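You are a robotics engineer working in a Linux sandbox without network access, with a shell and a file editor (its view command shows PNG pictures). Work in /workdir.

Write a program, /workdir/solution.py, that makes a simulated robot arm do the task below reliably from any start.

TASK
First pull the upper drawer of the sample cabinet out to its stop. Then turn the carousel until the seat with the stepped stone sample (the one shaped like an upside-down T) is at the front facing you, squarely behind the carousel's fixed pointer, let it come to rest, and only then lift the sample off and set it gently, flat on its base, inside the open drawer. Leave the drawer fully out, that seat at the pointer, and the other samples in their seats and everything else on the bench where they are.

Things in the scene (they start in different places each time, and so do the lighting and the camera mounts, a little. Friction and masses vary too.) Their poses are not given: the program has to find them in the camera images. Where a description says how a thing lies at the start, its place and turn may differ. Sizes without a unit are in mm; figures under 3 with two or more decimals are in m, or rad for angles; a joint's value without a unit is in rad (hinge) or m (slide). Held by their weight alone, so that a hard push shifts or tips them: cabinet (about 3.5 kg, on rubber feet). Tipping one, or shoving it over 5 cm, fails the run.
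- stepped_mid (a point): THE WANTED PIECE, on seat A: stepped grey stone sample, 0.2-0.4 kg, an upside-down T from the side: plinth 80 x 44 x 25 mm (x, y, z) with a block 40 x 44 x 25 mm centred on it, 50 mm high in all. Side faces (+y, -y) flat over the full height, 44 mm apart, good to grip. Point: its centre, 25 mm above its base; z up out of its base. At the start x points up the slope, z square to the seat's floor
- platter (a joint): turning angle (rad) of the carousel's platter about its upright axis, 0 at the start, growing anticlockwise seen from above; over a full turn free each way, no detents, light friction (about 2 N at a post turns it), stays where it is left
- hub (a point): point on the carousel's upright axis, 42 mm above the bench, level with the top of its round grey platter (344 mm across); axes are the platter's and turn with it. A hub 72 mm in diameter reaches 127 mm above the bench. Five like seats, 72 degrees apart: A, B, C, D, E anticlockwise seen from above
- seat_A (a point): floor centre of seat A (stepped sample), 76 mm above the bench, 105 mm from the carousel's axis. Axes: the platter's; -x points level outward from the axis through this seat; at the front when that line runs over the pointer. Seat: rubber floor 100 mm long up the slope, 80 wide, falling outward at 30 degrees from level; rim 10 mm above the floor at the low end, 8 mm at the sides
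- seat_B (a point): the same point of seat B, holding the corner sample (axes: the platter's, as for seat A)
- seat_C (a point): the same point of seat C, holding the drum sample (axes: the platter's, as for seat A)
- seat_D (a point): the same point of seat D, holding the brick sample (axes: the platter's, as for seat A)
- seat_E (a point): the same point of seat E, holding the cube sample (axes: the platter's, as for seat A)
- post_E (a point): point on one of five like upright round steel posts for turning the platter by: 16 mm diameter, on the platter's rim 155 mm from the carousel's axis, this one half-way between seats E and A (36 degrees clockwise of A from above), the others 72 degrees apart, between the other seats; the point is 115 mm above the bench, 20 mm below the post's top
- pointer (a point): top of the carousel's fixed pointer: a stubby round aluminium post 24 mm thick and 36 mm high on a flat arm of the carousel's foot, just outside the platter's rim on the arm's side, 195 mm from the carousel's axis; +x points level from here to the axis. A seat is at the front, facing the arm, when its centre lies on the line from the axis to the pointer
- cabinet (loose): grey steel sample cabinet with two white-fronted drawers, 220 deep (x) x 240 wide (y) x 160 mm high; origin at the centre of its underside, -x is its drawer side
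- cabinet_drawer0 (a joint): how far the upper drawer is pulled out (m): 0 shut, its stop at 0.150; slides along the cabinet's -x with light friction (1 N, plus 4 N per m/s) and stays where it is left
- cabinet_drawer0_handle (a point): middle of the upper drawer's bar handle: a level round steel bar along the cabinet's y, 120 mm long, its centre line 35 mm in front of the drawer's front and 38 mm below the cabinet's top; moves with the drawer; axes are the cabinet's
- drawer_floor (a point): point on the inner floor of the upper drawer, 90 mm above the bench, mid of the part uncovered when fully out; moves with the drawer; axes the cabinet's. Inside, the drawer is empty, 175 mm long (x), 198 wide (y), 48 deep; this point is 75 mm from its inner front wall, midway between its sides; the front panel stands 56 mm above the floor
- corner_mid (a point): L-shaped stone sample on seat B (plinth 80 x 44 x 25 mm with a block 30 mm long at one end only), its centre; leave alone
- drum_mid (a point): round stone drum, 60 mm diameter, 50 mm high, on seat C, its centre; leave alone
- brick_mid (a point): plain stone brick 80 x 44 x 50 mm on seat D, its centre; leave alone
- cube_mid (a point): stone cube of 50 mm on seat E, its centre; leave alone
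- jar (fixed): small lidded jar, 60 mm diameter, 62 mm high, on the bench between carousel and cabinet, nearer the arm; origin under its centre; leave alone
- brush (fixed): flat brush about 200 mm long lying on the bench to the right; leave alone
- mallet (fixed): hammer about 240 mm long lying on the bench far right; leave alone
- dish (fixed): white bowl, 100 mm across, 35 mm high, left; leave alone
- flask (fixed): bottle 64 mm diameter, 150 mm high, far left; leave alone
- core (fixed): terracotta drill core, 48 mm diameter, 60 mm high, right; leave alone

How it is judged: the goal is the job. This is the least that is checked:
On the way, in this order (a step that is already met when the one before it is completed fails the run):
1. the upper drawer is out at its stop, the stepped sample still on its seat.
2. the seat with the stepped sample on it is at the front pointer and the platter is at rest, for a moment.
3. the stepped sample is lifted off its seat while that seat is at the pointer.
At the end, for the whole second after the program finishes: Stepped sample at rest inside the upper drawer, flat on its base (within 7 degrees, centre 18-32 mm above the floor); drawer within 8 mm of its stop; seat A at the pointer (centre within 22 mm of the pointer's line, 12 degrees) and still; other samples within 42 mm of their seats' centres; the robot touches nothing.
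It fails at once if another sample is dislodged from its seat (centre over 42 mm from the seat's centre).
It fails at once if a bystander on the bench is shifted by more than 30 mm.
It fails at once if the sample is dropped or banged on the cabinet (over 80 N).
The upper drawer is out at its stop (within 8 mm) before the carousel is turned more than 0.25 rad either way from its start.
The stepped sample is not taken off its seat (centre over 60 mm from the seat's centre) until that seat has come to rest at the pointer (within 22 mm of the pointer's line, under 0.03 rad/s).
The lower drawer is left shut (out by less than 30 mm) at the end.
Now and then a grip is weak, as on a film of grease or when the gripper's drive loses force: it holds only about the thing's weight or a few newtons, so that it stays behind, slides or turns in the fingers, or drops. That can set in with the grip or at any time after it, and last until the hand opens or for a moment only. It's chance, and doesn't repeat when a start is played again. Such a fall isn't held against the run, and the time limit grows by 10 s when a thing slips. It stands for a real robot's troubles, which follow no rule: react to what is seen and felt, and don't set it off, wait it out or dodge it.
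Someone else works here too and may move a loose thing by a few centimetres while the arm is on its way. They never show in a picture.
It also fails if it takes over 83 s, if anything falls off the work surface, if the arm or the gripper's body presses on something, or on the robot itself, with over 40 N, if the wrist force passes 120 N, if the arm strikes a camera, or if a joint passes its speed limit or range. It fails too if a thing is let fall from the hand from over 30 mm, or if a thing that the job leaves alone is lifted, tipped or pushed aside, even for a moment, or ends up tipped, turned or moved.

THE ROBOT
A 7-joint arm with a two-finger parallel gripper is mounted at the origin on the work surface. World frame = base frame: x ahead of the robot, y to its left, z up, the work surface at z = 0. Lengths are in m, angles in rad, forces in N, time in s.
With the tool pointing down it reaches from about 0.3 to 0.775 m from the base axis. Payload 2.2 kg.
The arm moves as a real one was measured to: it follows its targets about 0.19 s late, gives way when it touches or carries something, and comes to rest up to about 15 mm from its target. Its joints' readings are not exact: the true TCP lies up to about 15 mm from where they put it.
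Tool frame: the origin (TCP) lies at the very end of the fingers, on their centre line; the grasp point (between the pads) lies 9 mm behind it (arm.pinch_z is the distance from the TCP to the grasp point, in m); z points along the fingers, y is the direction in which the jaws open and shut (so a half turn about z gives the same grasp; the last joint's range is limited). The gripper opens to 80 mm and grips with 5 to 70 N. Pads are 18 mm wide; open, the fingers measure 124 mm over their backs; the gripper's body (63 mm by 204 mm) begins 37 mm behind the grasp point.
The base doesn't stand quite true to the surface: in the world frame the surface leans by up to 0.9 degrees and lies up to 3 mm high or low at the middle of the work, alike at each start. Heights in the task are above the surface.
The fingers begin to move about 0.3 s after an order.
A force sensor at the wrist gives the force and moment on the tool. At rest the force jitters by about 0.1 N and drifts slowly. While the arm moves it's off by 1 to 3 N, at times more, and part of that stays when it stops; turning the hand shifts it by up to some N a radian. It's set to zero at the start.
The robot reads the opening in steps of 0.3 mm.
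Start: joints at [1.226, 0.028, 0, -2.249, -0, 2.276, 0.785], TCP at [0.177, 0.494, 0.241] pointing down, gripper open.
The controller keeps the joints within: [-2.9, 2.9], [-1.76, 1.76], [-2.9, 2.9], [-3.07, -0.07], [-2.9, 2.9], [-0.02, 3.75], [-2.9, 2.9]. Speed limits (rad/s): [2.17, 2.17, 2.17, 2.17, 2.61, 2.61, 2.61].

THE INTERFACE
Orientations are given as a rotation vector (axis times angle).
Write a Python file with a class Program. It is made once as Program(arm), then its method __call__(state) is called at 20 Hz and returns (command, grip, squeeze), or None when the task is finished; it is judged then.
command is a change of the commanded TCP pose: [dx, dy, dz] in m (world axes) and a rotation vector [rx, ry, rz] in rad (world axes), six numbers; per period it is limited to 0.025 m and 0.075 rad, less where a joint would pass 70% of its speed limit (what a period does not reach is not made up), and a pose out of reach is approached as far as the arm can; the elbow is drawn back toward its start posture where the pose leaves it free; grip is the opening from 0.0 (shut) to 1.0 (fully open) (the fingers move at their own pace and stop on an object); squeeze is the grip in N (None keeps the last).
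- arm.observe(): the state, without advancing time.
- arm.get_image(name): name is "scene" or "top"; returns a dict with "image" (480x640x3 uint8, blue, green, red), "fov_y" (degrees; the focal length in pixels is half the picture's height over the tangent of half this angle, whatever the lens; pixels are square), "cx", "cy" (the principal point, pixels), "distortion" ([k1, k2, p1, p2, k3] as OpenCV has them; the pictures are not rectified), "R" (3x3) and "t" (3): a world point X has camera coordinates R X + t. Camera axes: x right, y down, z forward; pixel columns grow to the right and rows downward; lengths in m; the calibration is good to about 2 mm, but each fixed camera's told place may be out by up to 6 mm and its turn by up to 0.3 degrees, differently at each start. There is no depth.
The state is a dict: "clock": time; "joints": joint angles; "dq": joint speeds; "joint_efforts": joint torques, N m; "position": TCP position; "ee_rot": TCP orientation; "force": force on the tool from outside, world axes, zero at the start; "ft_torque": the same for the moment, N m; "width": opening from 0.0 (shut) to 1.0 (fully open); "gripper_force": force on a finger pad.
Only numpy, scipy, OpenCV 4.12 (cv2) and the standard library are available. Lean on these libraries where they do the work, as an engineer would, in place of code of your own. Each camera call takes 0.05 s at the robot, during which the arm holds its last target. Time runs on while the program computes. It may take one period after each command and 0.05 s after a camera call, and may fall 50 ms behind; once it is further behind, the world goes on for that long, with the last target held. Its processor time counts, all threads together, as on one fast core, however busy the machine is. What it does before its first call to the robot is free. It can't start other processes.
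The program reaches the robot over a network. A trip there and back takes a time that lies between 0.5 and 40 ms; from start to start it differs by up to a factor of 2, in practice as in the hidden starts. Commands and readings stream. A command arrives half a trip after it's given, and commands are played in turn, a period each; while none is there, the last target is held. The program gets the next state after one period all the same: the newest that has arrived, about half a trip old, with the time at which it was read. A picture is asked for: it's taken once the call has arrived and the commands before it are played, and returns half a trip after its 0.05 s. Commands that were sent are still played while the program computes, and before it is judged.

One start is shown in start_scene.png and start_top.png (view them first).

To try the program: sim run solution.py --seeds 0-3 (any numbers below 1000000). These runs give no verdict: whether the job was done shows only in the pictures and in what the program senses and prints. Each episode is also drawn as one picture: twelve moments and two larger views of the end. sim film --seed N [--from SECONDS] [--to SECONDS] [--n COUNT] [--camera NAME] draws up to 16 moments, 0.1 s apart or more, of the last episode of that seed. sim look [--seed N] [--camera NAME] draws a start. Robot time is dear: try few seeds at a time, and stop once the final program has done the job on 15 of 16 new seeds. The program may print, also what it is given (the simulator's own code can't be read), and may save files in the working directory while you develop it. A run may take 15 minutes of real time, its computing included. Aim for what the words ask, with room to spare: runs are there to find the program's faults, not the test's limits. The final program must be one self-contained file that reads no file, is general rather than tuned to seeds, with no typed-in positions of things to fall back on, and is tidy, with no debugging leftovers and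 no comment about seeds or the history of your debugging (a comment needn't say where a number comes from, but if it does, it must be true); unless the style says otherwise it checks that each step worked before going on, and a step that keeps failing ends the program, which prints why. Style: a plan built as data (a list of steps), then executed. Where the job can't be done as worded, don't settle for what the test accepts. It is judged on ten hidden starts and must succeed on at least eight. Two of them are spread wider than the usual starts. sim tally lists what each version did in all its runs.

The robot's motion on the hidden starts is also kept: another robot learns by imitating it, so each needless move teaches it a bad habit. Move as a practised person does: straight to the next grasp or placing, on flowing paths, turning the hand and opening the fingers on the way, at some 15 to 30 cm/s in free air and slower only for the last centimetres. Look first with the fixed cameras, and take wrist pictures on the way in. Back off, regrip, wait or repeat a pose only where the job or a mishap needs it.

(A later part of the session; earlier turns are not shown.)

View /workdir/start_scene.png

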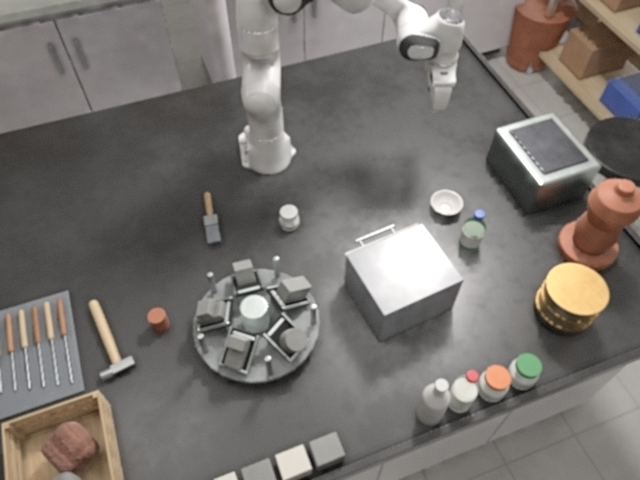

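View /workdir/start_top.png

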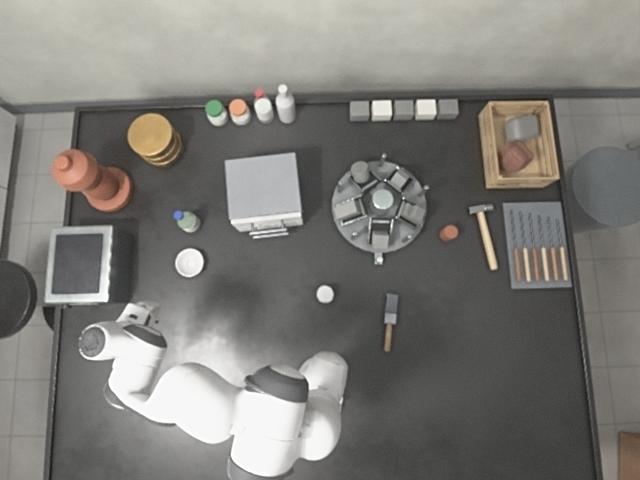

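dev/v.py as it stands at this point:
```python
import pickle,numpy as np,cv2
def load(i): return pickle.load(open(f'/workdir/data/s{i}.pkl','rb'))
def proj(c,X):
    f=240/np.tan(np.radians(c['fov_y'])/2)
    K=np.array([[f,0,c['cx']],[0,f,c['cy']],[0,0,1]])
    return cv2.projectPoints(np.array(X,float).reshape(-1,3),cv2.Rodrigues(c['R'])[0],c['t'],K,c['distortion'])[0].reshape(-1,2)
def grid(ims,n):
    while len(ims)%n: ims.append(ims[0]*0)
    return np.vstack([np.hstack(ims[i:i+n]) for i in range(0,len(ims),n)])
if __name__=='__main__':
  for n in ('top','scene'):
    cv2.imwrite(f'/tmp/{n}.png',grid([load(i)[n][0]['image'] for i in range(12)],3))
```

```bash
cd /workdir; cat > solution.py <<'E'
"""Open the upper drawer, turn the stepped sample to the pointer, and set it in the drawer.

Things are found by fitting their solid models to the edges in the two fixed cameras' pictures.
The hand is fitted in the same pictures on its way to each grasp, which cancels the errors of the
camera mounts and of the joint readings. Poses are 4x4 matrices in the bench frame: the frame in
which both cameras agree and the carousel stands on z = 0. The hand's pose is that of its grasp
point. Whatever takes robot time is a generator that yields one command per period.
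"""
from collections import deque, namedtuple
from itertools import product

import cv2
import numpy as np
from scipy.optimize import minimize
from scipy.spatial import ConvexHull
from scipy.spatial.transform import Rotation, Slerp


class StepFailed(Exception):
    """A step did not work. It may name the step to go back to."""

    def __init__(self, reason, back_to=None):
        super().__init__(reason)
        self.back_to = back_to


# ---------------------------------------------------------------- geometry

UP = np.array([0.0, 0.0, 1.0])


def frame(x=0.0, y=0.0, z=0.0, yaw=0.0, pitch=0.0, roll=0.0):
    return pose_of((x, y, z), Rotation.from_euler("ZYX", [yaw, pitch, roll]))


def pose_of(position, rotation):
    """One pose, or a stack of them."""
    position = np.asarray(position)
    pose = np.zeros(position.shape[:-1] + (4, 4))
    pose[..., :3, :3], pose[..., :3, 3], pose[..., 3, 3] = rotation.as_matrix(), position, 1.0
    return pose


def apply(pose, points):
    return np.asarray(points) @ pose[:3, :3].T + pose[:3, 3]


def difference(a, b):
    """Shift and rotation vector, in world axes, that take pose b to pose a."""
    return np.r_[a[:3, 3] - b[:3, 3], Rotation.from_matrix(a[:3, :3] @ b[:3, :3].T).as_rotvec()]


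def displaced(pose, change):
    """The pose after a shift and a rotation vector in world axes."""
    turned = Rotation.from_rotvec(change[3:]) * Rotation.from_matrix(pose[:3, :3])
    return pose_of(pose[:3, 3] + change[:3], turned)


def relative(base, pose):
    return np.linalg.solve(base, pose)


def heading(pose):
    return np.arctan2(pose[1, 0], pose[0, 0])


def wrap(angle):
    return (angle + np.pi) % (2 * np.pi) - np.pi


def ease(share):
    share = np.clip(share, 0.0, 1.0)
    return share * share * (3 - 2 * share)


def limited(vector, size):
    return vector * min(1.0, size / (np.linalg.norm(vector) + 1e-12))


def both(half):
    return -half, half


def box(xs, ys, zs):
    return np.array(list(product(xs, ys, zs)), float)


def cylinder(radius, zs, sides):
    angles = np.linspace(0, 2 * np.pi, sides, endpoint=False)
    return np.array([(radius * np.cos(a), radius * np.sin(a), z) for a in angles for z in zs])


class Shape:
    """A union of convex solids, kept as face planes and as short pieces of their edges."""

    def __init__(self, solids, spacing=0.007, rounded=False):
        planes, pieces = [], []
        for vertices in solids:
            hull = ConvexHull(vertices)
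            planes.append(np.unique(hull.equations.round(7), axis=0))
            normals = hull.equations[:, :3]
            for (i, corner), j in np.ndenumerate(hull.neighbors):
                if j < i or normals[i] @ normals[j] > 0.99999:
                    continue
                a, b = vertices[np.delete(hull.simplices[i], corner)]
                count = max(1, round(np.linalg.norm(b - a) / spacing))
                step = (b - a) / count
                pieces += [np.r_[a + (k + 0.5) * step, step, normals[i], normals[j]] for k in range(count)]
        self.points, self.steps, self.left, self.right = np.hsplit(np.array(pieces), 4)
        self.crease = (np.sum(self.left * self.right, axis=1) < 0.55) & (not rounded)
        self.planes = np.vstack(planes)
        self.first_planes = np.cumsum([len(p) for p in planes[:-1]], dtype=int)

    def facing_edges(self, pose, eye):
        """Midpoints and spans of the silhouette and crease pieces turned toward the eye."""
        rays = apply(np.linalg.inv(pose), eye) - self.points
        left, right = np.sum(rays * self.left, axis=1) > 0, np.sum(rays * self.right, axis=1) > 0
        shown = (left != right) | (left & self.crease)
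        return apply(pose, self.points[shown]), self.steps[shown] @ pose[:3, :3].T

    def hides(self, pose, eye, points):
        """Which of the points the shape hides from the eye."""
        local = apply(np.linalg.inv(pose), np.vstack([eye, points]))
        heights = (self.planes[:, :3] @ local.T + self.planes[:, 3:] + 0.0004).astype(np.float32)
        hidden = np.zeros(len(points), bool)
        for solid in np.split(heights, self.first_planes):
            near, far = solid[:, 1:], solid[:, :1]
            with np.errstate(divide="ignore", invalid="ignore"):
                crossing = near / (near - far)
            enters = np.where(near >= far, crossing, 0).max(axis=0, initial=0)
            leaves = np.where(near < far, crossing, 1).min(axis=0, initial=1)
            hidden |= enters < leaves
        return hidden


# ---------------------------------------------------------------- models of the things

SEAT_PITCH = 2 * np.pi / 5
SEAT = frame(-0.105, 0, 0.076, pitch=-np.radians(30))  # seat A's floor in the platter's frame
SEAT_LOW_END = -0.044
SEATED = SEAT @ frame(SEAT_LOW_END + 0.040)  # the stepped sample, resting against the low rim
POST_RADIUS = 0.155
POST_ANGLES = (np.arange(5) + 0.5) * SEAT_PITCH
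DRAWER_TRAVEL = 0.150
HANDLE = np.array([-0.145, 0.0, 0.122])  # in the drawer's frame, which is the cabinet's when shut
DRAWER_FLOOR = frame(-0.020, 0.0, 0.090)

PLINTH = box(both(0.040), both(0.022), (0, 0.025))
STEPPED = [PLINTH, box(both(0.020), both(0.022), (0.025, 0.050))]
OTHER_SAMPLES = [
    [PLINTH, box((0.010, 0.040), both(0.022), (0.025, 0.050))],
    [cylinder(0.030, (0, 0.050), 20)],
    [box(both(0.040), both(0.022), (0, 0.050))],
    [box(both(0.025), both(0.025), (0, 0.050))],
]


def platter_solids():
    """The platter with its hub, posts and seats, and the samples of seats B to E."""
    solids = [cylinder(0.172, (0.032, 0.042), 48), cylinder(0.036, (0.042, 0.127), 20)]
    solids += [apply(frame(yaw=angle) @ frame(-POST_RADIUS), cylinder(0.008, (0.042, 0.135), 8))
               for angle in POST_ANGLES]
    rims = [box(both(0.051), (0.034, 0.041), (-0.002, 0.008)),
            box(both(0.051), (-0.041, -0.034), (-0.002, 0.008)),
            box((-0.051, SEAT_LOW_END), both(0.034), (-0.002, 0.010)),
            box((0.036, 0.045), both(0.033), (0, 0.002))]
    for i, sample in enumerate([[]] + OTHER_SAMPLES):
        resting = [part + [SEAT_LOW_END - sample[0][:, 0].min(), 0, 0] for part in sample]
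        solids += [apply(frame(yaw=i * SEAT_PITCH) @ SEAT, part) for part in rims + resting]
    return solids


def handle_solids(height):
    bar = apply(frame(HANDLE[0], 0, height, roll=np.pi / 2), cylinder(0.005, both(0.060), 8))
    return [bar] + [apply(frame(HANDLE[0], y, height, pitch=np.pi / 2), cylinder(0.004, (0, 0.035), 8))
                    for y in both(0.050)]


def hand_solids():
    """The gripper's body, its bracket and the wrist, about the grasp point."""
    sections = [(0.0165, -0.0975, 0.0965, -0.037), (0.0197, -0.1033, 0.1012, -0.049),
                (0.0260, -0.0860, 0.0935, -0.102), (0.0115, -0.1045, 0.0915, -0.115)]
    bevel = 0.0055
    body = [box(both(x - cut), (y0 + bevel - cut, y1 - bevel + cut), [z])
            for x, y0, y1, z in sections for cut in (0, bevel)]
    bracket = [box(both(0.0315), [0.0845], (-0.115, -0.135)), box(both(0.0315), [0.020], (-0.115, -0.155))]
    wrist = [cylinder(0.0465, [-0.106], 20), cylinder(0.042, [-0.275], 20)]
    return [np.vstack(part) for part in (body, bracket, wrist)]


SAMPLE = Shape(STEPPED, 0.005)
PLATTER = Shape(platter_solids(), 0.009)
PLATTER_SKETCH = Shape([cylinder(0.172, (0.041, 0.042), 30), cylinder(0.036, (0.126, 0.127), 12)], 0.1, True)
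POINTER = Shape([cylinder(0.012, (0.008, 0.036), 12) - [0.195, 0, 0],
                 box((-0.210, -0.150), both(0.015), (0, 0.008))], 0.004)
CABINET = Shape([box((-0.095, 0.110), both(0.120), (0.005, 0.160)),
                 box((-0.110, -0.095), both(0.118), (0.008, 0.078)), *handle_solids(0.050)])
CABINET_SKETCH = Shape([box((-0.105, 0.110), both(0.120), (0.159, 0.160))], 0.03, True)
DRAWER = Shape([box((-0.110, -0.095), both(0.118), (0.080, 0.146)),
                box((-0.095, 0.080), (0.099, 0.105), (0.085, 0.138)),
                box((-0.095, 0.080), (-0.105, -0.099), (0.085, 0.138)),
                box((-0.095, 0.080), both(0.101), (0.085, 0.090)), *handle_solids(HANDLE[2])])
HAND = Shape(hand_solids(), rounded=True)
FINGER = Shape([np.vstack([box(both(0.0085), (0.006, 0.013), [0.010]),
                           box(both(0.015), (0.009, 0.026), [-0.038])])], 0.004, True)
WRIST_CAP = Shape([apply(frame(0.0012, 0.0015, -0.283, pitch=-0.21), cylinder(0.033, (0, 0.0005), 24))],
                  rounded=True)
FOREARM = Shape([cylinder(0.06, (-0.26, 0.06), 8), box(both(0.055), (0, 0.13), (-0.20, 0.055)),
                 cylinder(0.10, (-0.50, -0.26), 8)], 1.0)
ARM_LINKS = [(0, 0.333, 0), (0, 0, -1), (0, 0.316, 1), (0.0825, 0, 1), (-0.0825, 0.384, -1)]


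def forearm_pose(joints):
    """Frame of the fifth link, from the links' lengths, offsets and twists (in quarter turns)."""
    pose = np.eye(4)
    for (length, offset, twist), angle in zip(ARM_LINKS, joints):
        pose = pose @ frame(length, roll=twist * np.pi / 2) @ frame(z=offset, yaw=angle)
    return pose


# ---------------------------------------------------------------- fitting models to pictures

Reading = namedtuple("Reading", "clock hand joints opening force")


class View:
    """One picture as a field of edge directions (angles doubled, local contrast evened out)."""

    def __init__(self, shot, mount_error, reading):
        self.reading = reading
        self.focal = 0.5 * shot["image"].shape[0] / np.tan(np.radians(shot["fov_y"]) / 2)
        self.centre = complex(shot["cx"], shot["cy"])
        self.distortion = [float(k) for k in shot["distortion"]]
        self.axes = np.asarray(shot["R"])
        self.eye = -self.axes.T @ shot["t"] - mount_error
        self.level = np.log(cv2.cvtColor(shot["image"], cv2.COLOR_BGR2GRAY).astype(np.float32) + 60)
        gx, gy = (cv2.Scharr(self.level, -1, *order, scale=1 / 32) for order in ((1, 0), (0, 1)))
        size = cv2.magnitude(gx, gy) + 1e-6
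        scale = size * (cv2.sqrt(cv2.GaussianBlur(size * size, (0, 0), 2.5)) + 0.015)
        self.sharp = cv2.merge([(gy * gy - gx * gx) / scale, -2 * gx * gy / scale])
        self.blurred = cv2.GaussianBlur(self.sharp, (0, 0), 1.2)

    def project(self, points, motions):
        """Pixels (column + i row) of the points, one row for each rigid motion of them."""
        turns = (self.axes @ motions[:, :3, :3]).astype(np.float32)
        shifts = ((motions[:, :3, 3] - self.eye) @ self.axes.T).astype(np.float32)
        x, y, z = (turns[:, i] @ points.T.astype(np.float32) + shifts[:, i, None] for i in range(3))
        x, y = x / z, y / z
        k1, k2, p1, p2, k3 = self.distortion
        r2 = x * x + y * y
        gain = 1 + r2 * (k1 + r2 * (k2 + r2 * k3)) + 2 * (p1 * y + p2 * x)
        return self.centre + float(self.focal) * (x * gain + p2 * r2 + 1j * (y * gain + p1 * r2))

    def outline(self, parts, screens):
        """The visible edge pieces of the parts. Parts and screens are (shape, pose) pairs."""
        points, steps = map(np.vstack, zip(*(shape.facing_edges(pose, self.eye) for shape, pose in parts)))
        for shape, pose in [*screens, *parts]:
            shown = ~shape.hides(pose, self.eye, points)
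            points, steps = points[shown], steps[shown]
        return points, steps

    def support(self, outline, motions, coarse):
        """For each motion of the outline: the edge evidence along it, and its length in pixels."""
        points, steps = outline
        if len(points) == 0:
            return np.zeros((2, len(motions)))
        a, b = self.project(points - steps / 2, motions), self.project(points + steps / 2, motions)
        where = ((a + b) / 2).view(np.float32).reshape(*a.shape, 2)
        field, method = (self.blurred, cv2.INTER_LINEAR) if coarse else (self.sharp, cv2.INTER_CUBIC)
        seen = cv2.remap(field, where, None, method)
        length = np.abs(b - a) + 1e-6
        wanted = (b - a) ** 2 / length
        return np.sum([seen[..., 0] * wanted.real + seen[..., 1] * wanted.imag, length], axis=2, dtype=float)


class Fit:
    """Moves a rigid model so that its outlines lie on the edges in the views.

    A change of pose is six numbers, a shift and a rotation vector, in the model's own axes."""

    AXES = ("x", "y", "z", "roll", "pitch", "yaw")

    def __init__(self, pose, views, outlines):
        self.start, self.views, self.outlines = pose, views, outlines
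        self.change = np.zeros(6)

    @property
    def pose(self):
        return self.start @ pose_of(self.change[:3], Rotation.from_rotvec(self.change[3:]))

    @property
    def score(self):
        """Mean edge evidence: about 0 on clutter, about 1 on clean edges."""
        return self.scores(self.change[None])[0]

    def scores(self, changes, coarse=False):
        moves = pose_of(changes[:, :3], Rotation.from_rotvec(changes[:, 3:]))
        motions = self.start @ moves @ np.linalg.inv(self.start)
        evidence, length = sum(view.support(outline, motions, coarse)
                               for view, outline in zip(self.views, self.outlines))
        return evidence / (length + 10)

    def search(self, **grid):
        """Take the best of a grid of changes, given as the values to try along each named axis."""
        mesh = np.meshgrid(*(grid.get(axis, [0.0]) for axis in self.AXES))
        changes = self.change + np.reshape(mesh, (6, -1)).T
        batches = np.array_split(changes, len(changes) // 400 + 1)
        self.change = changes[np.argmax(np.concatenate([self.scores(batch, True) for batch in batches]))]
        return self

    def refine(self, stiffness=0.0, **units):
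        """Climb to the nearest peak. Each named axis gives the change that is worth about a pixel."""
        basis = np.array([unit * np.eye(6)[self.AXES.index(axis)] for axis, unit in units.items()])
        count, probe = len(basis), 0.2
        probes = np.vstack([np.zeros(count), probe * np.eye(count), -probe * np.eye(count)])

        def cost(u):
            values = np.sum(stiffness * (u + probes) ** 2, axis=1) - self.scores(self.change + (u + probes) @ basis)
            return values[0], (values[1:count + 1] - values[count + 1:]) / (2 * probe)

        best = minimize(cost, np.zeros(count), jac=True, method="L-BFGS-B", bounds=[(-4, 4)] * count,
                        options={"maxfun": 14, "maxls": 5, "gtol": 0.002})
        self.change = self.change + best.x @ basis
        return self


def around(reach, step):
    count = round(reach / step)
    return np.arange(-count, count + 1) * step


# ---------------------------------------------------------------- what is known of the bench

CAMERAS = ("top", "scene")
WORKSPACE = {"x": around(0.30, 0.012), "y": around(0.52, 0.012)}
WORKSPACE_MIDDLE = frame(0.62)
PIXEL = 0.003  # roughly what a pixel covers on the bench
SEEN = 0.3  # the least score of a model that is really there


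class Bench:
    """The poses of the things and the error of the hand's reading, kept up to date from pictures."""

    def __init__(self):
        self.mount_errors = {name: np.zeros(3) for name in CAMERAS}
        self.hand_error = np.zeros(6)
        self.views = []
        self.platter = self.front = self.cabinet = self.sample = None
        self.drawer_out = 0.0

    @property
    def drawer(self):
        return self.cabinet @ frame(-self.drawer_out)

    @property
    def turn_left(self):
        """The turn of the platter that brings seat A to the pointer."""
        return wrap(self.front - heading(self.platter))

    def hand_parts(self, view):
        hand, half = displaced(view.reading.hand, self.hand_error), view.reading.opening / 2
        return [(HAND, hand), (FINGER, hand @ frame(y=half)), (FINGER, hand @ frame(y=-half, yaw=np.pi)),
                (WRIST_CAP, hand @ frame(yaw=np.pi / 4 - view.reading.joints[6]))]

    def fit(self, shape, pose, screens=(), views=None):
        """Start fitting a thing that the robot and the screens may partly hide."""
        views = views or self.views
        return Fit(pose, views, [
            view.outline([(shape, pose)],
                         [(FOREARM, forearm_pose(view.reading.joints)), *self.hand_parts(view), *screens])
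            for view in views])

    @staticmethod
    def accept(fit, name):
        if fit.score < SEEN:
            raise StepFailed(f"can't make out the {name} (score {fit.score:.2f})")
        return fit.pose

    def find_carousel(self):
        """Find the platter and its turn, and shift the cameras so that they agree on it."""
        centre = self.fit(PLATTER_SKETCH, WORKSPACE_MIDDLE).search(**WORKSPACE).pose
        for name, view in zip(CAMERAS, self.views):
            rim = self.fit(PLATTER_SKETCH, centre, views=[view]).search(x=around(0.021, PIXEL), y=around(0.021, PIXEL))
            self.shift_camera(name, view, difference(rim.pose, centre)[:3])
        fifths = [self.fit(PLATTER, centre @ frame(yaw=i * SEAT_PITCH)).search(yaw=around(SEAT_PITCH / 2, 0.03))
                  for i in range(5)]
        fits = [self.fit(PLATTER, fifth.pose).refine(x=PIXEL, y=PIXEL, yaw=0.02) for fifth in fifths]
        self.platter = self.accept(max(fits, key=lambda fit: fit.score), "carousel")
        for name, view in zip(CAMERAS, self.views):
            alone = self.fit(PLATTER, self.platter, views=[view]).refine(x=PIXEL, y=PIXEL)
            self.shift_camera(name, view, difference(alone.pose, self.platter)[:3])

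    def shift_camera(self, name, view, error):
        self.mount_errors[name] = self.mount_errors[name] + error
        view.eye = view.eye - error

    def find_pointer(self):
        fits = []
        for yaw in around(1.2, 0.2):
            fit = self.fit(POINTER, frame(*self.platter[:3, 3], yaw), [(PLATTER, self.platter)])
            fits.append(fit.search(yaw=around(0.12, 0.01)))
        best = max(fits, key=lambda fit: fit.score)
        best = self.fit(POINTER, best.pose, [(PLATTER, self.platter)]).refine(yaw=0.015)
        self.front = heading(self.accept(best, "pointer"))

    def find_cabinet(self):
        rough = self.fit(CABINET_SKETCH, WORKSPACE_MIDDLE).search(yaw=around(0.7, 0.1), **WORKSPACE)
        self.cabinet = rough.refine(x=PIXEL, y=PIXEL, yaw=0.03).pose
        self.track_cabinet()
        self.cabinet = self.cabinet_fit().refine(x=PIXEL, y=PIXEL, z=PIXEL, yaw=0.02).pose

    def cabinet_fit(self):
        fit = self.fit(CABINET, self.cabinet, [(DRAWER, self.drawer)])
        drawer = self.fit(DRAWER, self.drawer, [(CABINET, self.cabinet)])
        fit.outlines = [np.hstack(pair) for pair in zip(np.array(fit.outlines, object), np.array(drawer.outlines, object))] if False else [
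            np.concatenate(pair, axis=1) for pair in zip(fit.outlines, drawer.outlines)]
        return fit

    def track_cabinet(self):
        """Follow the cabinet, which may have been moved by a few centimetres."""
        kept = self.cabinet_fit().refine(x=PIXEL, y=PIXEL, yaw=0.02)
        rough = self.fit(CABINET_SKETCH, self.cabinet)
        rough.search(x=around(0.06, 0.0075), y=around(0.06, 0.0075), yaw=around(0.18, 0.06))
        fits = [kept]
        if np.any(np.abs(difference(rough.pose, kept.pose)) > np.repeat([0.007, 0.05], 3)):
            self.cabinet, known = rough.pose, self.cabinet
            moved = self.cabinet_fit().search(x=around(0.012, PIXEL), y=around(0.004, 0.004), yaw=around(0.03, 0.03))
            fits.append(moved.refine(x=PIXEL, y=PIXEL, yaw=0.02))
            self.cabinet = known
        self.cabinet = self.accept(max(fits, key=lambda fit: fit.score), "cabinet")

    def track_drawer(self):
        fit = self.fit(DRAWER, self.drawer, [(CABINET, self.cabinet)])
        fit.search(x=self.drawer_out - np.linspace(0, DRAWER_TRAVEL, 61)).refine(x=PIXEL)
        self.drawer_out = -relative(self.cabinet, self.accept(fit, "drawer"))[0, 3]

    def track_platter(self):
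        fit = self.fit(PLATTER, self.platter).search(yaw=around(0.6, 0.03)).refine(yaw=0.02)
        self.turn_platter(heading(relative(self.platter, self.accept(fit, "platter"))))

    def turn_platter(self, angle):
        turned = self.platter @ frame(yaw=angle)
        if self.sample_is_seated():
            self.sample = turned @ relative(self.platter, self.sample)
        self.platter = turned

    def sample_is_seated(self):
        return np.linalg.norm(relative(self.platter @ SEATED, self.sample)[:3, 3]) < 0.03

    def furniture(self):
        return [(PLATTER, self.platter), (CABINET, self.cabinet), (DRAWER, self.drawer)]

    def track_sample(self):
        fit = self.fit(SAMPLE, self.sample, self.furniture())
        fit.search(x=around(0.006, 0.002), y=around(0.010, 0.002), yaw=around(0.1, 0.05))
        self.sample = self.accept(fit.refine(0.005, x=PIXEL, y=PIXEL, yaw=0.06), "stepped sample")

    def track_hand(self):
        """Measure where the hand is, against where its joints' readings put it."""
        outlines = [view.outline(self.hand_parts(view), [(FOREARM, forearm_pose(view.reading.joints))])
                    for view in self.views]
        hand = displaced(self.views[-1].reading.hand, self.hand_error)
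        middle = frame(*apply(hand, [0, 0, -0.12]))
        grid = around(0.012, 0.006)
        fit = Fit(middle, self.views, outlines).search(x=grid, y=grid, z=grid)
        fit.refine(np.repeat([0.0, 0.01], 3), x=PIXEL, y=PIXEL, z=PIXEL, roll=0.015, pitch=0.015, yaw=0.015)
        if fit.score > SEEN:
            self.hand_error = difference(fit.pose @ relative(middle, hand), self.views[-1].reading.hand)


# ---------------------------------------------------------------- moving the arm

PERIOD = 0.05
EXPOSURE = 0.05
LAG = 0.21
FULL_OPENING = 0.080
CRUISE, ACCELERATION, TURN_RATE = 0.28, 0.7, 1.1
CREEP = 0.025  # the speed at which things are met
BUMP = 14.0  # N: more than this is an unexpected contact


class Route:
    """A path for the hand with its speed limits: cruising, slower in bends, creeping at the end."""

    def __init__(self, points, rotations, cruise=CRUISE):
        spans = np.diff(points, axis=0)
        lengths = np.linalg.norm(spans, axis=1) + 1e-9
        self.points, self.marks = points, np.r_[0, np.cumsum(lengths)]
        self.length = self.marks[-1]
        self.rotations = Slerp(self.marks, rotations)
        directions = spans / lengths[:, None]
        self.last_direction = directions[-1]
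        bend = np.r_[0, np.linalg.norm(np.diff(directions, axis=0), axis=1)] / lengths
        twist = (rotations[1:] * rotations[:-1].inv()).magnitude() / lengths
        limits = np.min([np.sqrt(ACCELERATION / (bend + 1e-6)), TURN_RATE / (twist + 1e-6),
                         CREEP + 2.2 * (self.length - self.marks[:-1])], axis=0)
        energy = np.r_[np.clip(limits, CREEP, cruise), CREEP] ** 2 + 2 * ACCELERATION * self.marks
        self.speeds = np.sqrt(np.minimum.accumulate(energy[::-1])[::-1] - 2 * ACCELERATION * self.marks)

    @classmethod
    def through(cls, poses, cruise):
        poses = np.array(poses)
        return cls(poses[:, :3, 3], Rotation.from_matrix(poses[:, :3, :3]), cruise)

    @classmethod
    def via(cls, start, corners, goal):
        """From start to goal round the corners, turning the hand once clear of the start."""
        polygon = np.array([start[:3, 3], *corners, goal[:3, 3]])
        share = np.linspace(0, 1, 60)[:, None]
        curve = [polygon[0]]
        for before, corner, after in zip(polygon, polygon[1:], polygon[2:]):
            entry, leave = (limited(0.5 * (end - corner), 0.09) for end in (before, after))
            curve.extend(corner + (1 - share) ** 2 * entry + share ** 2 * leave)
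        curve = np.array([*curve, polygon[-1]])
        marks = np.r_[0, np.cumsum(np.linalg.norm(np.diff(curve, axis=0), axis=1) + 1e-9)]
        even = np.linspace(0, marks[-1], int(marks[-1] / 0.004) + 3)
        margin = min(0.03, marks[-1] / 8)
        turn = Slerp([0, 1], Rotation.from_matrix([start[:3, :3], goal[:3, :3]]))
        return cls(np.column_stack([np.interp(even, marks, column) for column in curve.T]),
                   turn(ease((even - margin) / (marks[-1] - 2 * margin))))

    def pose(self, mark):
        """The pose at a distance along the route, which runs on straight past its end."""
        point = [np.interp(mark, self.marks, column) for column in self.points.T]
        beyond = max(0.0, mark - self.length) * self.last_direction
        return pose_of(point + beyond, self.rotations(np.clip(mark, 0, self.length)))

    def walk(self, overrun=0.0, stop=lambda: np.inf):
        """The distance covered after each period, never passing the mark that stop() gives."""
        mark = speed = 0.0
        while mark < self.length + overrun:
            braking = np.sqrt(ACCELERATION * max(0.0, stop() - mark))
            speed = min(speed + ACCELERATION * PERIOD, np.interp(mark, self.marks, self.speeds), braking)
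            mark = min(mark + speed * PERIOD, self.length + overrun)
            yield mark


class Robot:
    """Steers the hand in the bench frame and takes pictures, also while it moves."""

    def __init__(self, arm, bench):
        self.arm, self.bench = arm, bench
        self.to_tip = frame(z=arm.pinch_z)
        self.readings, self.orders = deque(maxlen=20), deque(maxlen=20)
        self.correction = np.zeros(6)
        self.opening, self.squeeze = FULL_OPENING, 20.0
        self.aim = self.pad_force = self.job = None

    def read(self, state):
        if self.readings and state["clock"] <= self.now.clock:
            return
        hand = pose_of(state["position"], Rotation.from_rotvec(state["ee_rot"])) @ np.linalg.inv(self.to_tip)
        self.readings.append(Reading(state["clock"], hand, np.array(state["joints"]),
                                     state["width"] * FULL_OPENING, np.array(state["force"])))
        self.pad_force = state["gripper_force"]
        if self.aim is None:
            self.stay()

    @property
    def now(self):
        return self.readings[-1]

    @property
    def hand(self):
        return displaced(self.now.hand, self.correction)

    def force(self, periods=2):
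        return np.mean([reading.force for reading in list(self.readings)[-periods:]], axis=0)

    @staticmethod
    def pose_at(clock, history):
        """Interpolate in a history whose entries begin with a time and a pose."""
        place = np.interp(clock, [entry[0] for entry in history], np.arange(len(history)))
        before, after = history[int(place)][1], history[int(np.ceil(place))][1]
        return displaced(before, place % 1 * difference(after, before))

    def stay(self):
        """Take the place where the hand is as the place where it should be."""
        self.aim = self.hand
        self.orders.clear()
        self.orders.append((self.now.clock, self.now.hand))

    def steer(self, aim=None, soft=(), rest_force=0.0):
        """One period's command. It trims out the arm's own error, but gives way along the soft axes."""
        self.work()
        if aim is not None:
            self.aim = aim
        soft = np.reshape(soft, (-1, 3))
        if len(soft) == 0:
            self.correction += 0.35 * (self.bench.hand_error - self.correction)
        last, order = self.orders[-1][1], displaced(self.aim, -self.correction)
        due = self.pose_at(self.now.clock - LAG, self.orders)
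        error = difference(due, self.now.hand)
        under_way = difference(order, self.pose_at(self.now.clock - 2 * LAG, self.orders))
        for part in (slice(0, 3), slice(3, 6)):
            error[part] -= limited(error[part], 0.1 * np.linalg.norm(under_way[part]))
        push = soft.T @ soft @ (self.force() - rest_force)
        shift = 0.13 * (error[:3] - soft.T @ soft @ error[:3]) + 0.00008 * (push - limited(push, 2.5))
        trim = np.r_[limited(shift, 0.004), limited(0.08 * error[3:], 0.0 if len(soft) else 0.02)]
        self.orders.append((self.now.clock, order))
        command = difference(displaced(order, trim) @ self.to_tip, last @ self.to_tip)
        return command, self.opening / FULL_OPENING, self.squeeze

    def halt(self):
        """Take back the motion that has been ordered but not yet made."""
        due = displaced(self.pose_at(self.now.clock - LAG, self.orders), self.correction)
        half = difference(due, self.aim) / 2
        for _ in range(2):
            yield self.steer(displaced(self.aim, half), np.eye(3), self.force())
        self.stay()

    def look(self, *trackers):
        """Start taking pictures and running the trackers on them, a piece of the work each period."""
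        def job():
            views = []
            for name in CAMERAS:
                shot = self.arm.get_image(name)
                self.read(self.arm.observe())
                then = self.now._replace(hand=self.pose_at(self.now.clock - EXPOSURE, self.readings))
                views.append(View(shot, self.bench.mount_errors[name], then))
                yield True
            self.bench.views = views
            for tracker in trackers:
                tracker()
                yield tracker is not trackers[-1]
        self.job = job()

    def work(self):
        job, self.job = self.job, None
        if job and next(job, False):
            self.job = job

    def look_now(self, *trackers):
        self.look(*trackers)
        while self.job:
            yield self.steer()

    def follow(self, route):
        for mark in route.walk():
            yield self.steer(route.pose(mark))

    def approach(self, corners, goal, looks, opening=None, watch=None):
        """Flow round the corners to goal(), whose pose the looks on the way may change.

        A look is (distance from the goal, trackers). The last stretch waits for the last look."""
        planned, looks = goal(), list(looks)
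        route = Route.via(self.aim, corners, planned)
        drift, rest_force = np.zeros(6), self.force(4)

        def gate():
            pending = np.linalg.norm((difference(goal(), planned) - drift)[:3])
            return route.length - 0.03 if looks or self.job or pending > 0.002 else np.inf

        for mark in route.walk(stop=gate):
            if looks and not self.job and route.length - mark < looks[0][0]:
                self.look(*looks.pop(0)[1])
            if opening is not None and mark > min(0.04, route.length / 4):
                self.opening = opening
            drift += np.clip(0.35 * (difference(goal(), planned) - drift), -0.006, 0.006)
            yield self.steer(displaced(route.pose(mark), drift * ease(mark / min(0.08, route.length / 2))))
            if watch:
                watch()
            if np.linalg.norm(self.force() - rest_force) > BUMP:
                yield from self.halt()
                raise StepFailed("the hand met something on its way")

    def grip(self, thickness, squeeze):
        """Close on a thing of the given thickness and check that it is between the pads."""
        rest_force, began = self.force(4), self.now.clock
        self.opening, self.squeeze = 0.0, squeeze
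        while self.now.clock < began + 0.35:
            yield self.steer()
        while self.now.clock < began + 2.0:
            yield self.steer(soft=self.aim[:3, 1], rest_force=rest_force)
            still = abs(self.now.opening - self.readings[-2].opening) < 0.0004
            if still and (self.pad_force > 0.6 * squeeze or self.now.opening < 0.002):
                break
        self.stay()
        if abs(self.now.opening - thickness) > 0.005:
            raise StepFailed(f"the fingers closed to {self.now.opening * 1000:.0f} mm, not {thickness * 1000:.0f}")

    def release(self, gap):
        """Open the fingers by the gap, and return as soon as they are well clear."""
        self.opening, began = min(self.now.opening + gap, FULL_OPENING), self.now.clock
        rest_force = self.force()
        while self.now.opening < self.opening - gap / 2 and self.now.clock < began + 1.5:
            yield self.steer(soft=np.eye(3), rest_force=rest_force)
        self.stay()


# ---------------------------------------------------------------- the job

BAR_THICKNESS, POST_THICKNESS, SAMPLE_THICKNESS = 0.010, 0.016, 0.044
HANDLE_LEAN = np.radians(25)  # keeps the gripper's body off the cabinet's top
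POST_GRASP = frame(-POST_RADIUS, 0, 0.120, roll=np.pi)
SAMPLE_GRASP_HEIGHT = 0.040  # keeps the gripper's body above the posts on either side of the seat
SAMPLE_LEAN = np.radians(15)  # the seat's slope is shared between picking up and setting down
CLEAR_HEIGHT = 0.195  # the empty hand passes over everything
CARRY_HEIGHT = 0.220  # so does the sample in the hand
DRAWER_TOLERANCE, TURN_TOLERANCE = 0.006, np.radians(6)

Step = namedtuple("Step", "name action back_to")
ATTEMPTS = 4


class Program:
    def __init__(self, arm):
        self.bench = Bench()
        self.robot = Robot(arm, self.bench)
        self.post = self.held = None
        self.plan = [
            Step("survey the bench", self.survey, back_to=self.survey),
            Step("grasp the handle", self.grasp_handle, back_to=self.grasp_handle),
            Step("pull the drawer out", self.pull_drawer, back_to=self.grasp_handle),
            Step("grasp a post", self.grasp_post, back_to=self.grasp_post),
            Step("turn the seat to the pointer", self.turn_carousel, back_to=self.grasp_post),
            Step("grasp the sample", self.grasp_sample, back_to=self.grasp_sample),
            Step("set the sample in the drawer", self.place_sample, back_to=self.grasp_sample),
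            Step("withdraw and check the result", self.check_result, back_to=self.check_result),
        ]
        self.commands = self.execute()

    def __call__(self, state):
        self.robot.read(state)
        return next(self.commands, None)

    def execute(self):
        """Run the plan. After a failure stand back, look again and resume at an earlier step."""
        actions = [step.action for step in self.plan]
        failures = [0] * len(self.plan)
        index, upset = 0, False
        while index < len(self.plan):
            step = self.plan[index]
            try:
                if upset and index > 0:
                    yield from self.stand_back()
                yield from step.action()
                index, upset = index + 1, False
            except StepFailed as failure:
                failures[index] += 1
                print(f"{self.robot.now.clock:.1f} s: could not {step.name}: {failure}")
                if failures[index] == ATTEMPTS:
                    print(f"Giving up: {ATTEMPTS} attempts to {step.name} failed.")
                    return
                index, upset = actions.index(failure.back_to or step.back_to), True
        print("Done: the sample is in the open drawer and its seat is at the pointer.")

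    def way_out(self, height=CLEAR_HEIGHT):
        """The corner, if one is needed, that takes the fingers straight back up to a height."""
        return [self.behind(self.robot.aim, height)] if self.robot.aim[2, 3] < height - 0.015 else []

    @staticmethod
    def behind(hand, height):
        return hand[:3, 3] + hand[:3, 2] * (height - hand[2, 3]) / hand[2, 2]

    def stand_back(self):
        robot, bench = self.robot, self.bench
        robot.job = None
        if robot.opening == 0.0:
            yield from robot.release(0.014)
        for corner in self.way_out(CARRY_HEIGHT):
            above = displaced(robot.aim, np.r_[corner - robot.aim[:3, 3], 0, 0, 0])
            yield from robot.follow(Route.via(robot.aim, [], above))
        yield from robot.look_now(bench.track_hand, bench.track_cabinet, bench.track_drawer, bench.track_platter)

    def survey(self):
        bench = self.bench
        yield from self.robot.look_now(bench.find_carousel, bench.find_pointer, bench.find_cabinet)
        bench.sample = bench.platter @ SEATED
        bench.track_sample()
        bench.track_hand()

    def handle_grasp(self, out):
        """The hand on the bar with the drawer this far out.

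        It leans in the arm's own plane, and straightens up as it comes near the base."""
        cabinet = self.bench.cabinet
        point, last = apply(cabinet, [HANDLE - [out, 0, 0], HANDLE - [DRAWER_TRAVEL, 0, 0]])
        last_lean = np.interp(np.hypot(*last[:2]), [0.32, 0.42], [0.0, HANDLE_LEAN / 2])
        lean = HANDLE_LEAN + (last_lean - HANDLE_LEAN) * ease(out / (0.9 * DRAWER_TRAVEL))
        z = np.r_[np.sin(lean) * point[:2] / np.hypot(*point[:2]), -np.cos(lean)]
        rotation, _ = Rotation.align_vectors([z, cabinet[:3, 1]], [UP, [1, 0, 0]], weights=[np.inf, 1])
        return pose_of(point, rotation)

    def grasp_handle(self):
        bench = self.bench

        def goal():
            return self.handle_grasp(bench.drawer_out)

        trackers = bench.track_hand, bench.track_cabinet
        corners = self.way_out() + [self.behind(goal(), CARRY_HEIGHT)]
        yield from self.robot.approach(corners, goal, [(0.22, trackers), (0.07, trackers)], opening=0.028)
        yield from self.robot.grip(BAR_THICKNESS, 20.0)

    def pull_drawer(self):
        """Pull until the stop is felt."""
        robot, bench = self.robot, self.bench
        first_out, start = min(bench.drawer_out, DRAWER_TRAVEL - 0.005), robot.hand
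        offset = difference(start, self.handle_grasp(first_out))
        route = Route.through([displaced(self.handle_grasp(out), offset)
                               for out in np.linspace(first_out, DRAWER_TRAVEL - 0.002, 40)], 0.20)
        inward, rest_force = bench.cabinet[:3, 0], robot.force(20)
        for mark in route.walk(overrun=0.025):
            yield robot.steer(route.pose(mark), [bench.cabinet[:3, 1], UP], rest_force)
            bench.drawer_out = first_out - difference(robot.hand, start)[:3] @ inward
            near_stop = bench.drawer_out > DRAWER_TRAVEL - 0.012
            if (robot.force() - rest_force) @ inward > (6.0 if near_stop else BUMP):
                break
            if robot.now.opening < BAR_THICKNESS / 2:
                raise StepFailed("the handle slipped out of the fingers")
        yield from robot.halt()
        if not near_stop:
            raise StepFailed(f"the drawer stuck at {bench.drawer_out * 1000:.0f} mm")
        bench.drawer_out = DRAWER_TRAVEL
        robot.look(bench.track_cabinet, bench.track_drawer, self.check_drawer)
        yield from robot.release(0.014)

    def check_drawer(self):
        if self.bench.drawer_out < DRAWER_TRAVEL - DRAWER_TOLERANCE:
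            raise StepFailed(f"the drawer is only {self.bench.drawer_out * 1000:.0f} mm out", self.grasp_handle)

    def check_turn(self):
        if abs(self.bench.turn_left) > TURN_TOLERANCE:
            raise StepFailed(f"the seat is {np.degrees(self.bench.turn_left):.0f} degrees from the pointer",
                             self.grasp_post)

    def post_grasp(self, turn=0.0):
        return self.bench.platter @ frame(yaw=self.post + turn) @ POST_GRASP

    def grasp_post(self):
        """Take the post whose way keeps nearest to the front, with the jaws along that way."""
        bench = self.bench
        self.post = min(POST_ANGLES, key=lambda angle: abs(wrap(angle - bench.turn_left / 2)))
        corners = self.way_out() + [self.behind(self.post_grasp(), CLEAR_HEIGHT)]
        yield from self.robot.approach(corners, self.post_grasp, [(0.08, [bench.track_hand])], opening=0.042)
        yield from self.robot.grip(POST_THICKNESS, 20.0)

    def turn_carousel(self):
        robot, bench = self.robot, self.bench
        offset = difference(robot.aim, self.post_grasp())
        route = Route.through([displaced(self.post_grasp(share * bench.turn_left), (1 - share) * offset)
                               for share in np.linspace(0, 1, 50)], 0.16)
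        rest_force = robot.force(20)
        for mark in [*route.walk(), *[route.length] * 2]:
            yield robot.steer(route.pose(mark), [robot.aim[:3, 0], robot.aim[:3, 2]], rest_force)
            x, y = relative(bench.platter, robot.hand)[:2, 3]
            bench.turn_platter(wrap(np.arctan2(-y, -x) - self.post))
            if robot.now.opening < POST_THICKNESS / 2:
                raise StepFailed("the post slipped out of the fingers")
            if np.linalg.norm(robot.force() - rest_force) > 2 * BUMP:
                yield from robot.halt()
                raise StepFailed("the platter won't turn")
        yield from robot.release(0.020)

    def sample_grasp(self):
        return self.bench.sample @ frame(z=SAMPLE_GRASP_HEIGHT, pitch=SAMPLE_LEAN, roll=np.pi)

    def grasp_sample(self):
        robot, bench = self.robot, self.bench
        height = 0.175
        corners = self.way_out(height) + [self.behind(self.sample_grasp(), height)]
        looks = [(0.09, [bench.track_hand, bench.track_platter, self.check_turn])]
        yield from robot.approach(corners, self.sample_grasp, looks, opening=0.070)
        yield from robot.grip(SAMPLE_THICKNESS, 40.0)
        self.held = relative(robot.hand, bench.sample)

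    def place_sample(self):
        robot, bench = self.robot, self.bench

        def goal():
            return bench.drawer @ DRAWER_FLOOR @ frame(z=0.005) @ frame(z=SAMPLE_GRASP_HEIGHT, pitch=SAMPLE_LEAN, roll=np.pi)

        def watch():
            if robot.now.opening < SAMPLE_THICKNESS - 0.006:
                raise StepFailed("the sample slipped out of the fingers")

        corners = self.way_out(CARRY_HEIGHT) + [np.r_[goal()[:2, 3], CARRY_HEIGHT]]
        looks = [(0.16, [bench.track_hand, bench.track_cabinet, bench.track_drawer])]
        yield from robot.approach(corners, goal, looks, watch=watch)
        rest_force = robot.force(8)
        for _ in range(round(0.025 / (CREEP * PERIOD))):
            yield robot.steer(frame(z=-CREEP * PERIOD) @ robot.aim)
            if (robot.force() - rest_force)[2] > 3.5:
                break
        yield from robot.halt()
        bench.sample = bench.drawer @ DRAWER_FLOOR
        yield from robot.release(0.024)

    def check_result(self):
        robot, bench = self.robot, self.bench
        yield from robot.follow(Route.via(robot.aim, [], frame(z=0.24 - robot.aim[2, 3]) @ robot.aim))
        yield from robot.look_now(bench.track_cabinet, bench.track_drawer, bench.track_platter, bench.track_sample)
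        self.check_drawer()
        self.check_turn()
E
python3 - <<'E'
s=open('solution.py').read()
a=s.index("        fit.outlines = [np.hstack(pair)");b=s.index("        return fit\n",a)
s=s[:a]+"        fit.outlines = [np.concatenate(pair, axis=1) for pair in zip(fit.outlines, drawer.outlines)]\n"+s[b:]
open('solution.py','w').write(s)
E
cat > dev/tail.py <<'E'

# ---- dev logging
import pickle, time
np.set_printoptions(suppress=True, precision=1, linewidth=170)
_P=Program; _L=dict(shots=[],log=[],looks=[],ev=[]); _sc=[]
_acc=Bench.accept
def _accept(fit,name,*a):
    _sc.append((name,round(float(fit.score),2))); return _acc(fit,name,*a)
Bench.accept=staticmethod(_accept)
def _xy(T): return None if T is None else np.r_[T[:3,3]*1e3,np.degrees(heading(T))]
def _wrapf(n):
    f=getattr(Bench,n)
    def g(s,*a,**k):
        t=time.process_time(); _sc.clear()
        try: return f(s,*a,**k)
        finally:
            v={'hand':lambda:np.r_[s.hand_error[:3]*1e3,np.degrees(s.hand_error[3:])],'cabinet':lambda:_xy(s.cabinet),'drawer':lambda:round(s.drawer_out*1e3,1),'platter':lambda:round(np.degrees(s.turn_left),1),
               'carousel':lambda:_xy(s.platter),'pointer':lambda:s.front and round(np.degrees(s.front),1),'sample':lambda:(_xy(s.sample),_xy(relative(s.platter@SEATED if s.sample_is_seated() else s.drawer@DRAWER_FLOOR,s.sample)),s.sample[2,:3])}.get(n.split('_')[1],lambda:'')()
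            _L['ev'].append(f"{s.views[-1].reading.clock:5.2f} {n} {v} {_sc} {1e3*(time.process_time()-t):.0f}ms")
            _L['looks'].append((n,len(_L['shots']),[x.reading._asdict() for x in s.views],{k:pickle.loads(pickle.dumps(x)) for k,x in s.__dict__.items() if 'views' not in k}))
    setattr(Bench,n,g)
for _n in [n for n in dir(Bench) if n.startswith(('track_','find_'))]: _wrapf(_n)
class _Arm:
    def __init__(s,a): s.a=a; s.pinch_z=a.pinch_z
    def observe(s): return s.a.observe()
    def get_image(s,n):
        r=s.a.get_image(n); _L['shots'].append((n,r,s.a.observe())); return r
class Program(_P):
    def __init__(s,arm): super().__init__(_Arm(arm)); s.last=None
    def __call__(s,st):
        r=None
        try:
            if st['clock']<82: r=super().__call__(st)
            g=s.commands; names=[]
            while g is not None and g.gi_frame: names.append(g.gi_code.co_name); g=g.gi_yieldfrom
            ph='/'.join(names[1:])
            if ph!=s.last: _L['ev'].append(f"{st['clock']:5.2f} == {ph} hand {_xy(s.robot.hand)} F {st['force']} w {st['width']*80:.1f} pad {st['gripper_force']:.1f}"); s.last=ph
            _L['log'].append((st,ph,s.robot.aim,s.robot.hand,r))
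            return r
        finally:
            if r is None:
                fn='/workdir/data/run_%d.pkl'%(int(abs(_L['shots'][0][1]['t'][0])*1e7)); _L.setdefault('x',0); pickle.dump(_L,open(fn,'wb')); print(fn)
E
cat > dev/go.sh <<'E'
cd /workdir; cat solution.py dev/tail.py $2 > dev/logged.py; sim run dev/logged.py --seeds $1 > /tmp/o 2>&1
python3 - <<'P'
import re,os
for l in open('/tmp/o'):
    m=re.match(r'seed (\d+):',l)
    if m: s=m[1]
    if '/data/run_' in l: os.rename(l.strip(),f'/workdir/data/r{s}.pkl')
    elif 'printed:' not in l: print(l,end='')
P
E
cat > dev/ev.py <<'E'
import pickle,sys,numpy as np
np.set_printoptions(suppress=True, precision=1, linewidth=190)
L=pickle.load(open(f'/workdir/data/r{sys.argv[1]}.pkl','rb'))
if len(sys.argv)==2: print('\n'.join(L['ev']))
else:
  for st,ph,aim,hand,r in L['log'][::int(sys.argv[4]) if len(sys.argv)>4 else 1]:
    if float(sys.argv[2])<=st['clock']<=float(sys.argv[3]): print(f"{st['clock']:.2f}",ph[-14:],hand[:3,3]*1e3,(aim-hand)[:3,3]*1e3,'F',st['force'],f"w{st['width']*80:.1f} p{st['gripper_force']:.1f} dq{np.abs(st['dq']).max():.2f}")
E
cat > dev/off.py <<'E'
import sys;sys.path.insert(0,'/workdir')
exec(open('/workdir/solution.py').read()+open('/workdir/dev/tail.py').read())
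for i in range(12):
    d=pickle.load(open(f'/workdir/data/s{i}.pkl','rb'))
    class A:
        pinch_z=.0088
        def observe(s):return d['state']
        def get_image(s,n):return d[n][0]
    p=Program(A());_L['ev'].clear()
    for k in range(8):p(d['state'])
    print(i,*[e[5:] for e in _L['ev'] if '==' not in e],sep='\n')
E
OMP_NUM_THREADS=1 OPENBLAS_NUM_THREADS=1 python3 dev/off.py
```

```text
0
 find_carousel [535.8 240.3   0.   84.8] [('carousel', 0.68)] 244ms
 find_pointer -8.6 [('pointer', 0.67)] 71ms
 track_cabinet [ 728.4 -273.6    0.     3.7] [('cabinet', 0.93)] 28ms
 find_cabinet [ 728.4 -273.6    0.     3.7] [('cabinet', 0.93)] 269ms
 track_sample (array([524.7, 130.3,  72.8,  84.7]), array([-2.4,  1.2, -0. , -0.1]), array([0.5, 0. , 0.9])) [('stepped sample', 0.46)] 17ms
 track_hand [-2.4  6.2  4.2 -0.3  0.1 -0.7] [] 16ms
1
 find_carousel [ 536.3 -252.2    0.    64.8] [('carousel', 0.77)] 196ms
 find_pointer 7.8 [('pointer', 0.88)] 67ms
 track_cabinet [650.7 274.6   0.   -1.8] [('cabinet', 0.87)] 23ms
 find_cabinet [650.7 273.8   2.6  -1.8] [('cabinet', 0.87)] 265ms
 track_sample (array([ 490.4, -348.8,   74.9,   63.1]), array([ 1.8,  0.4,  0. , -1.5]), array([0.5, 0. , 0.9])) [('stepped sample', 0.45)] 17ms
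 track_hand [-4.6  2.   2.4  0.5  0.9 -0.1] [] 15ms
2
 find_carousel [571.4 312.8   0.   57. ] [('carousel', 0.7)] 203ms
 find_pointer -7.4 [('pointer', 0.56)] 65ms
 track_cabinet [ 686.9 -211.5    0.    -7.7] [('cabinet', 0.96)] 18ms
 find_cabinet [ 687.1 -211.5    1.7   -7.7] [('cabinet', 0.96)] 236ms
 track_sample (array([511.6, 222.3,  74. ,  55.5]), array([ 0. ,  0.8, -0. , -1.3]), array([0.5, 0. , 0.9])) [('stepped sample', 0.57)] 17ms
 track_hand [ 0.9 -3.2 -2.4  0.1  0.4  0.3] [] 15ms
3
 find_carousel [ 511.4 -288.3    0.    65.4] [('carousel', 0.75)] 223ms
 find_pointer 1.9 [('pointer', 0.78)] 68ms
 track_cabinet [658.  193.7   0.   -6.1] [('cabinet', 0.92)] 27ms
 find_cabinet [658.4 193.1   1.9  -6.1] [('cabinet', 0.92)] 220ms
 track_sample (array([ 464.8, -388.2,   72.9,   64.1]), array([-2.1,  0.8,  0. , -1.1]), array([0.5, 0. , 0.9])) [('stepped sample', 0.65)] 15ms
 track_hand [ 1.  -1.2 -2.6 -0.3  0.6  0.3] [] 13ms
4
 find_carousel [618.9 179.9   0.   56.5] [('carousel', 0.73)] 215ms
 find_pointer -7.3 [('pointer', 0.84)] 61ms
 track_cabinet [ 650.5 -241.1    0.    -5.9] [('cabinet', 0.78)] 27ms
 find_cabinet [ 650.  -240.9    2.    -5.9] [('cabinet', 0.78)] 236ms
 track_sample (array([559.3,  91.9,  75.3,  54.3]), array([ 2.5,  1.1, -0. , -1.9]), array([0.5, 0. , 0.9])) [('stepped sample', 0.54)] 15ms
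 track_hand [-5.2 -5.8  6.5 -0.   1.   0.3] [] 17ms
5
 find_carousel [ 595.2 -191.4    0.    60.5] [('carousel', 0.77)] 200ms
 find_pointer -3.5 [('pointer', 0.93)] 68ms
 track_cabinet [750.2 220.1   0.   -8.1] [('cabinet', 0.83)] 20ms
 find_cabinet [750.1 219.8   2.4  -8. ] [('cabinet', 0.83)] 235ms
 track_sample (array([ 540.8, -286.8,   73.2,   62.1]), array([-1.6,  0.4, -0. ,  1.3]), array([ 0.5, -0. ,  0.9])) [('stepped sample', 0.55)] 16ms
 track_hand [-7.9 -0.3  5.1  0.3  1.1  0.2] [] 17ms
6
 find_carousel [571.7 193.1   0.   32.8] [('carousel', 0.74)] 233ms
 find_pointer -1.8 [('pointer', 0.82)] 62ms
 track_cabinet [ 696.7 -183.2    0.    -2.8] [('cabinet', 0.9)] 22ms
 find_cabinet [ 696.9 -183.2    3.4   -2.8] [('cabinet', 0.9)] 237ms
 track_sample (array([482.8, 133.3,  74.8,  33.5]), array([ 1.5, -2.1, -0. ,  0.6]), array([ 0.5, -0. ,  0.9])) [('stepped sample', 0.57)] 18ms
 track_hand [-6.9 -4.9 -0.5 -0.1  0.8  0.3] [] 15ms
7
 find_carousel [619.5 -84.2   0.   46.9] [('carousel', 0.75)] 224ms
 find_pointer -4.7 [('pointer', 0.84)] 71ms
 track_cabinet [734.7 242.1   0.    5.2] [('cabinet', 0.91)] 29ms
 find_cabinet [734.7 242.1  -0.    5.2] [('cabinet', 0.91)] 263ms
 track_sample (array([ 542.9, -164.6,   72.5,   44.6]), array([-3. ,  1.1,  0. , -2. ]), array([0.5, 0. , 0.9])) [('stepped sample', 0.6)] 18ms
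 track_hand [-7.2  5.1 -4.8  0.1  0.6 -0.2] [] 14ms
8
 find_carousel [596.2 204.9   0.   51.9] [('carousel', 0.74)] 208ms
 find_pointer 4.7 [('pointer', 0.86)] 58ms
 track_cabinet [ 719.8 -121.6    0.    -2.1] [('cabinet', 0.94)] 25ms
 find_cabinet [ 720.2 -121.7    3.    -2.1] [('cabinet', 0.94)] 226ms
 track_sample (array([530.1, 119.9,  74.5,  52.2]), array([ 1. , -0.6,  0. ,  0.3]), array([ 0.5, -0. ,  0.9])) [('stepped sample', 0.56)] 14ms
 track_hand [ 5.9 -0.8 -5.7 -0.3  0.7 -0. ] [] 14ms
9
 find_carousel [ 523.1 -265.6    0.    39.3] [('carousel', 0.78)] 233ms
 find_pointer 5.1 [('pointer', 0.77)] 60ms
 track_cabinet [651.7 172.7   0.    6.8] [('cabinet', 0.86)] 26ms
 find_cabinet [652.1 172.    2.9   6.9] [('cabinet', 0.86)] 258ms
 track_sample (array([ 440.6, -332.6,   75.3,   38.3]), array([ 2.6,  0.4,  0. , -0.8]), array([0.5, 0. , 0.9])) [('stepped sample', 0.51)] 14ms
 track_hand [1.3 2.2 3.1 0.4 0.7 0.1] [] 14ms
10
 find_carousel [607.9 204.7   0.   67. ] [('carousel', 0.6)] 203ms
 find_pointer -6.4 [('pointer', 0.69)] 75ms
 track_cabinet [ 668.6 -276.3    0.     5.7] [('cabinet', 0.97)] 30ms
 find_cabinet [ 668.6 -276.3    0.     5.7] [('cabinet', 0.97)] 265ms
 track_sample (array([566.6, 105. ,  74.3,  69.1]), array([ 0.7, -0.9,  0. ,  1.8]), array([ 0.5, -0. ,  0.9])) [('stepped sample', 0.42)] 16ms
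 track_hand [-4.6 -9.4  2.   0.   0.7  0.3] [] 20ms
11
 find_carousel [487.8 300.7   0.   71.8] [('carousel', 0.74)] 247ms
 find_pointer -8.3 [('pointer', 0.89)] 64ms
 track_cabinet [ 632.8 -131.6    0.    -6.2] [('cabinet', 0.9)] 21ms
 find_cabinet [ 633.  -131.6    2.3   -6.1] [('cabinet', 0.9)] 231ms
 track_sample (array([454.9, 199.9,  75.4,  71.8]), array([ 2.8, -0.1,  0. , -0. ]), array([0.5, 0. , 0.9])) [('stepped sample', 0.66)] 17ms
 track_hand [-11.4 -10.7  -0.4  -0.3   1.2   0.3] [] 14ms
```

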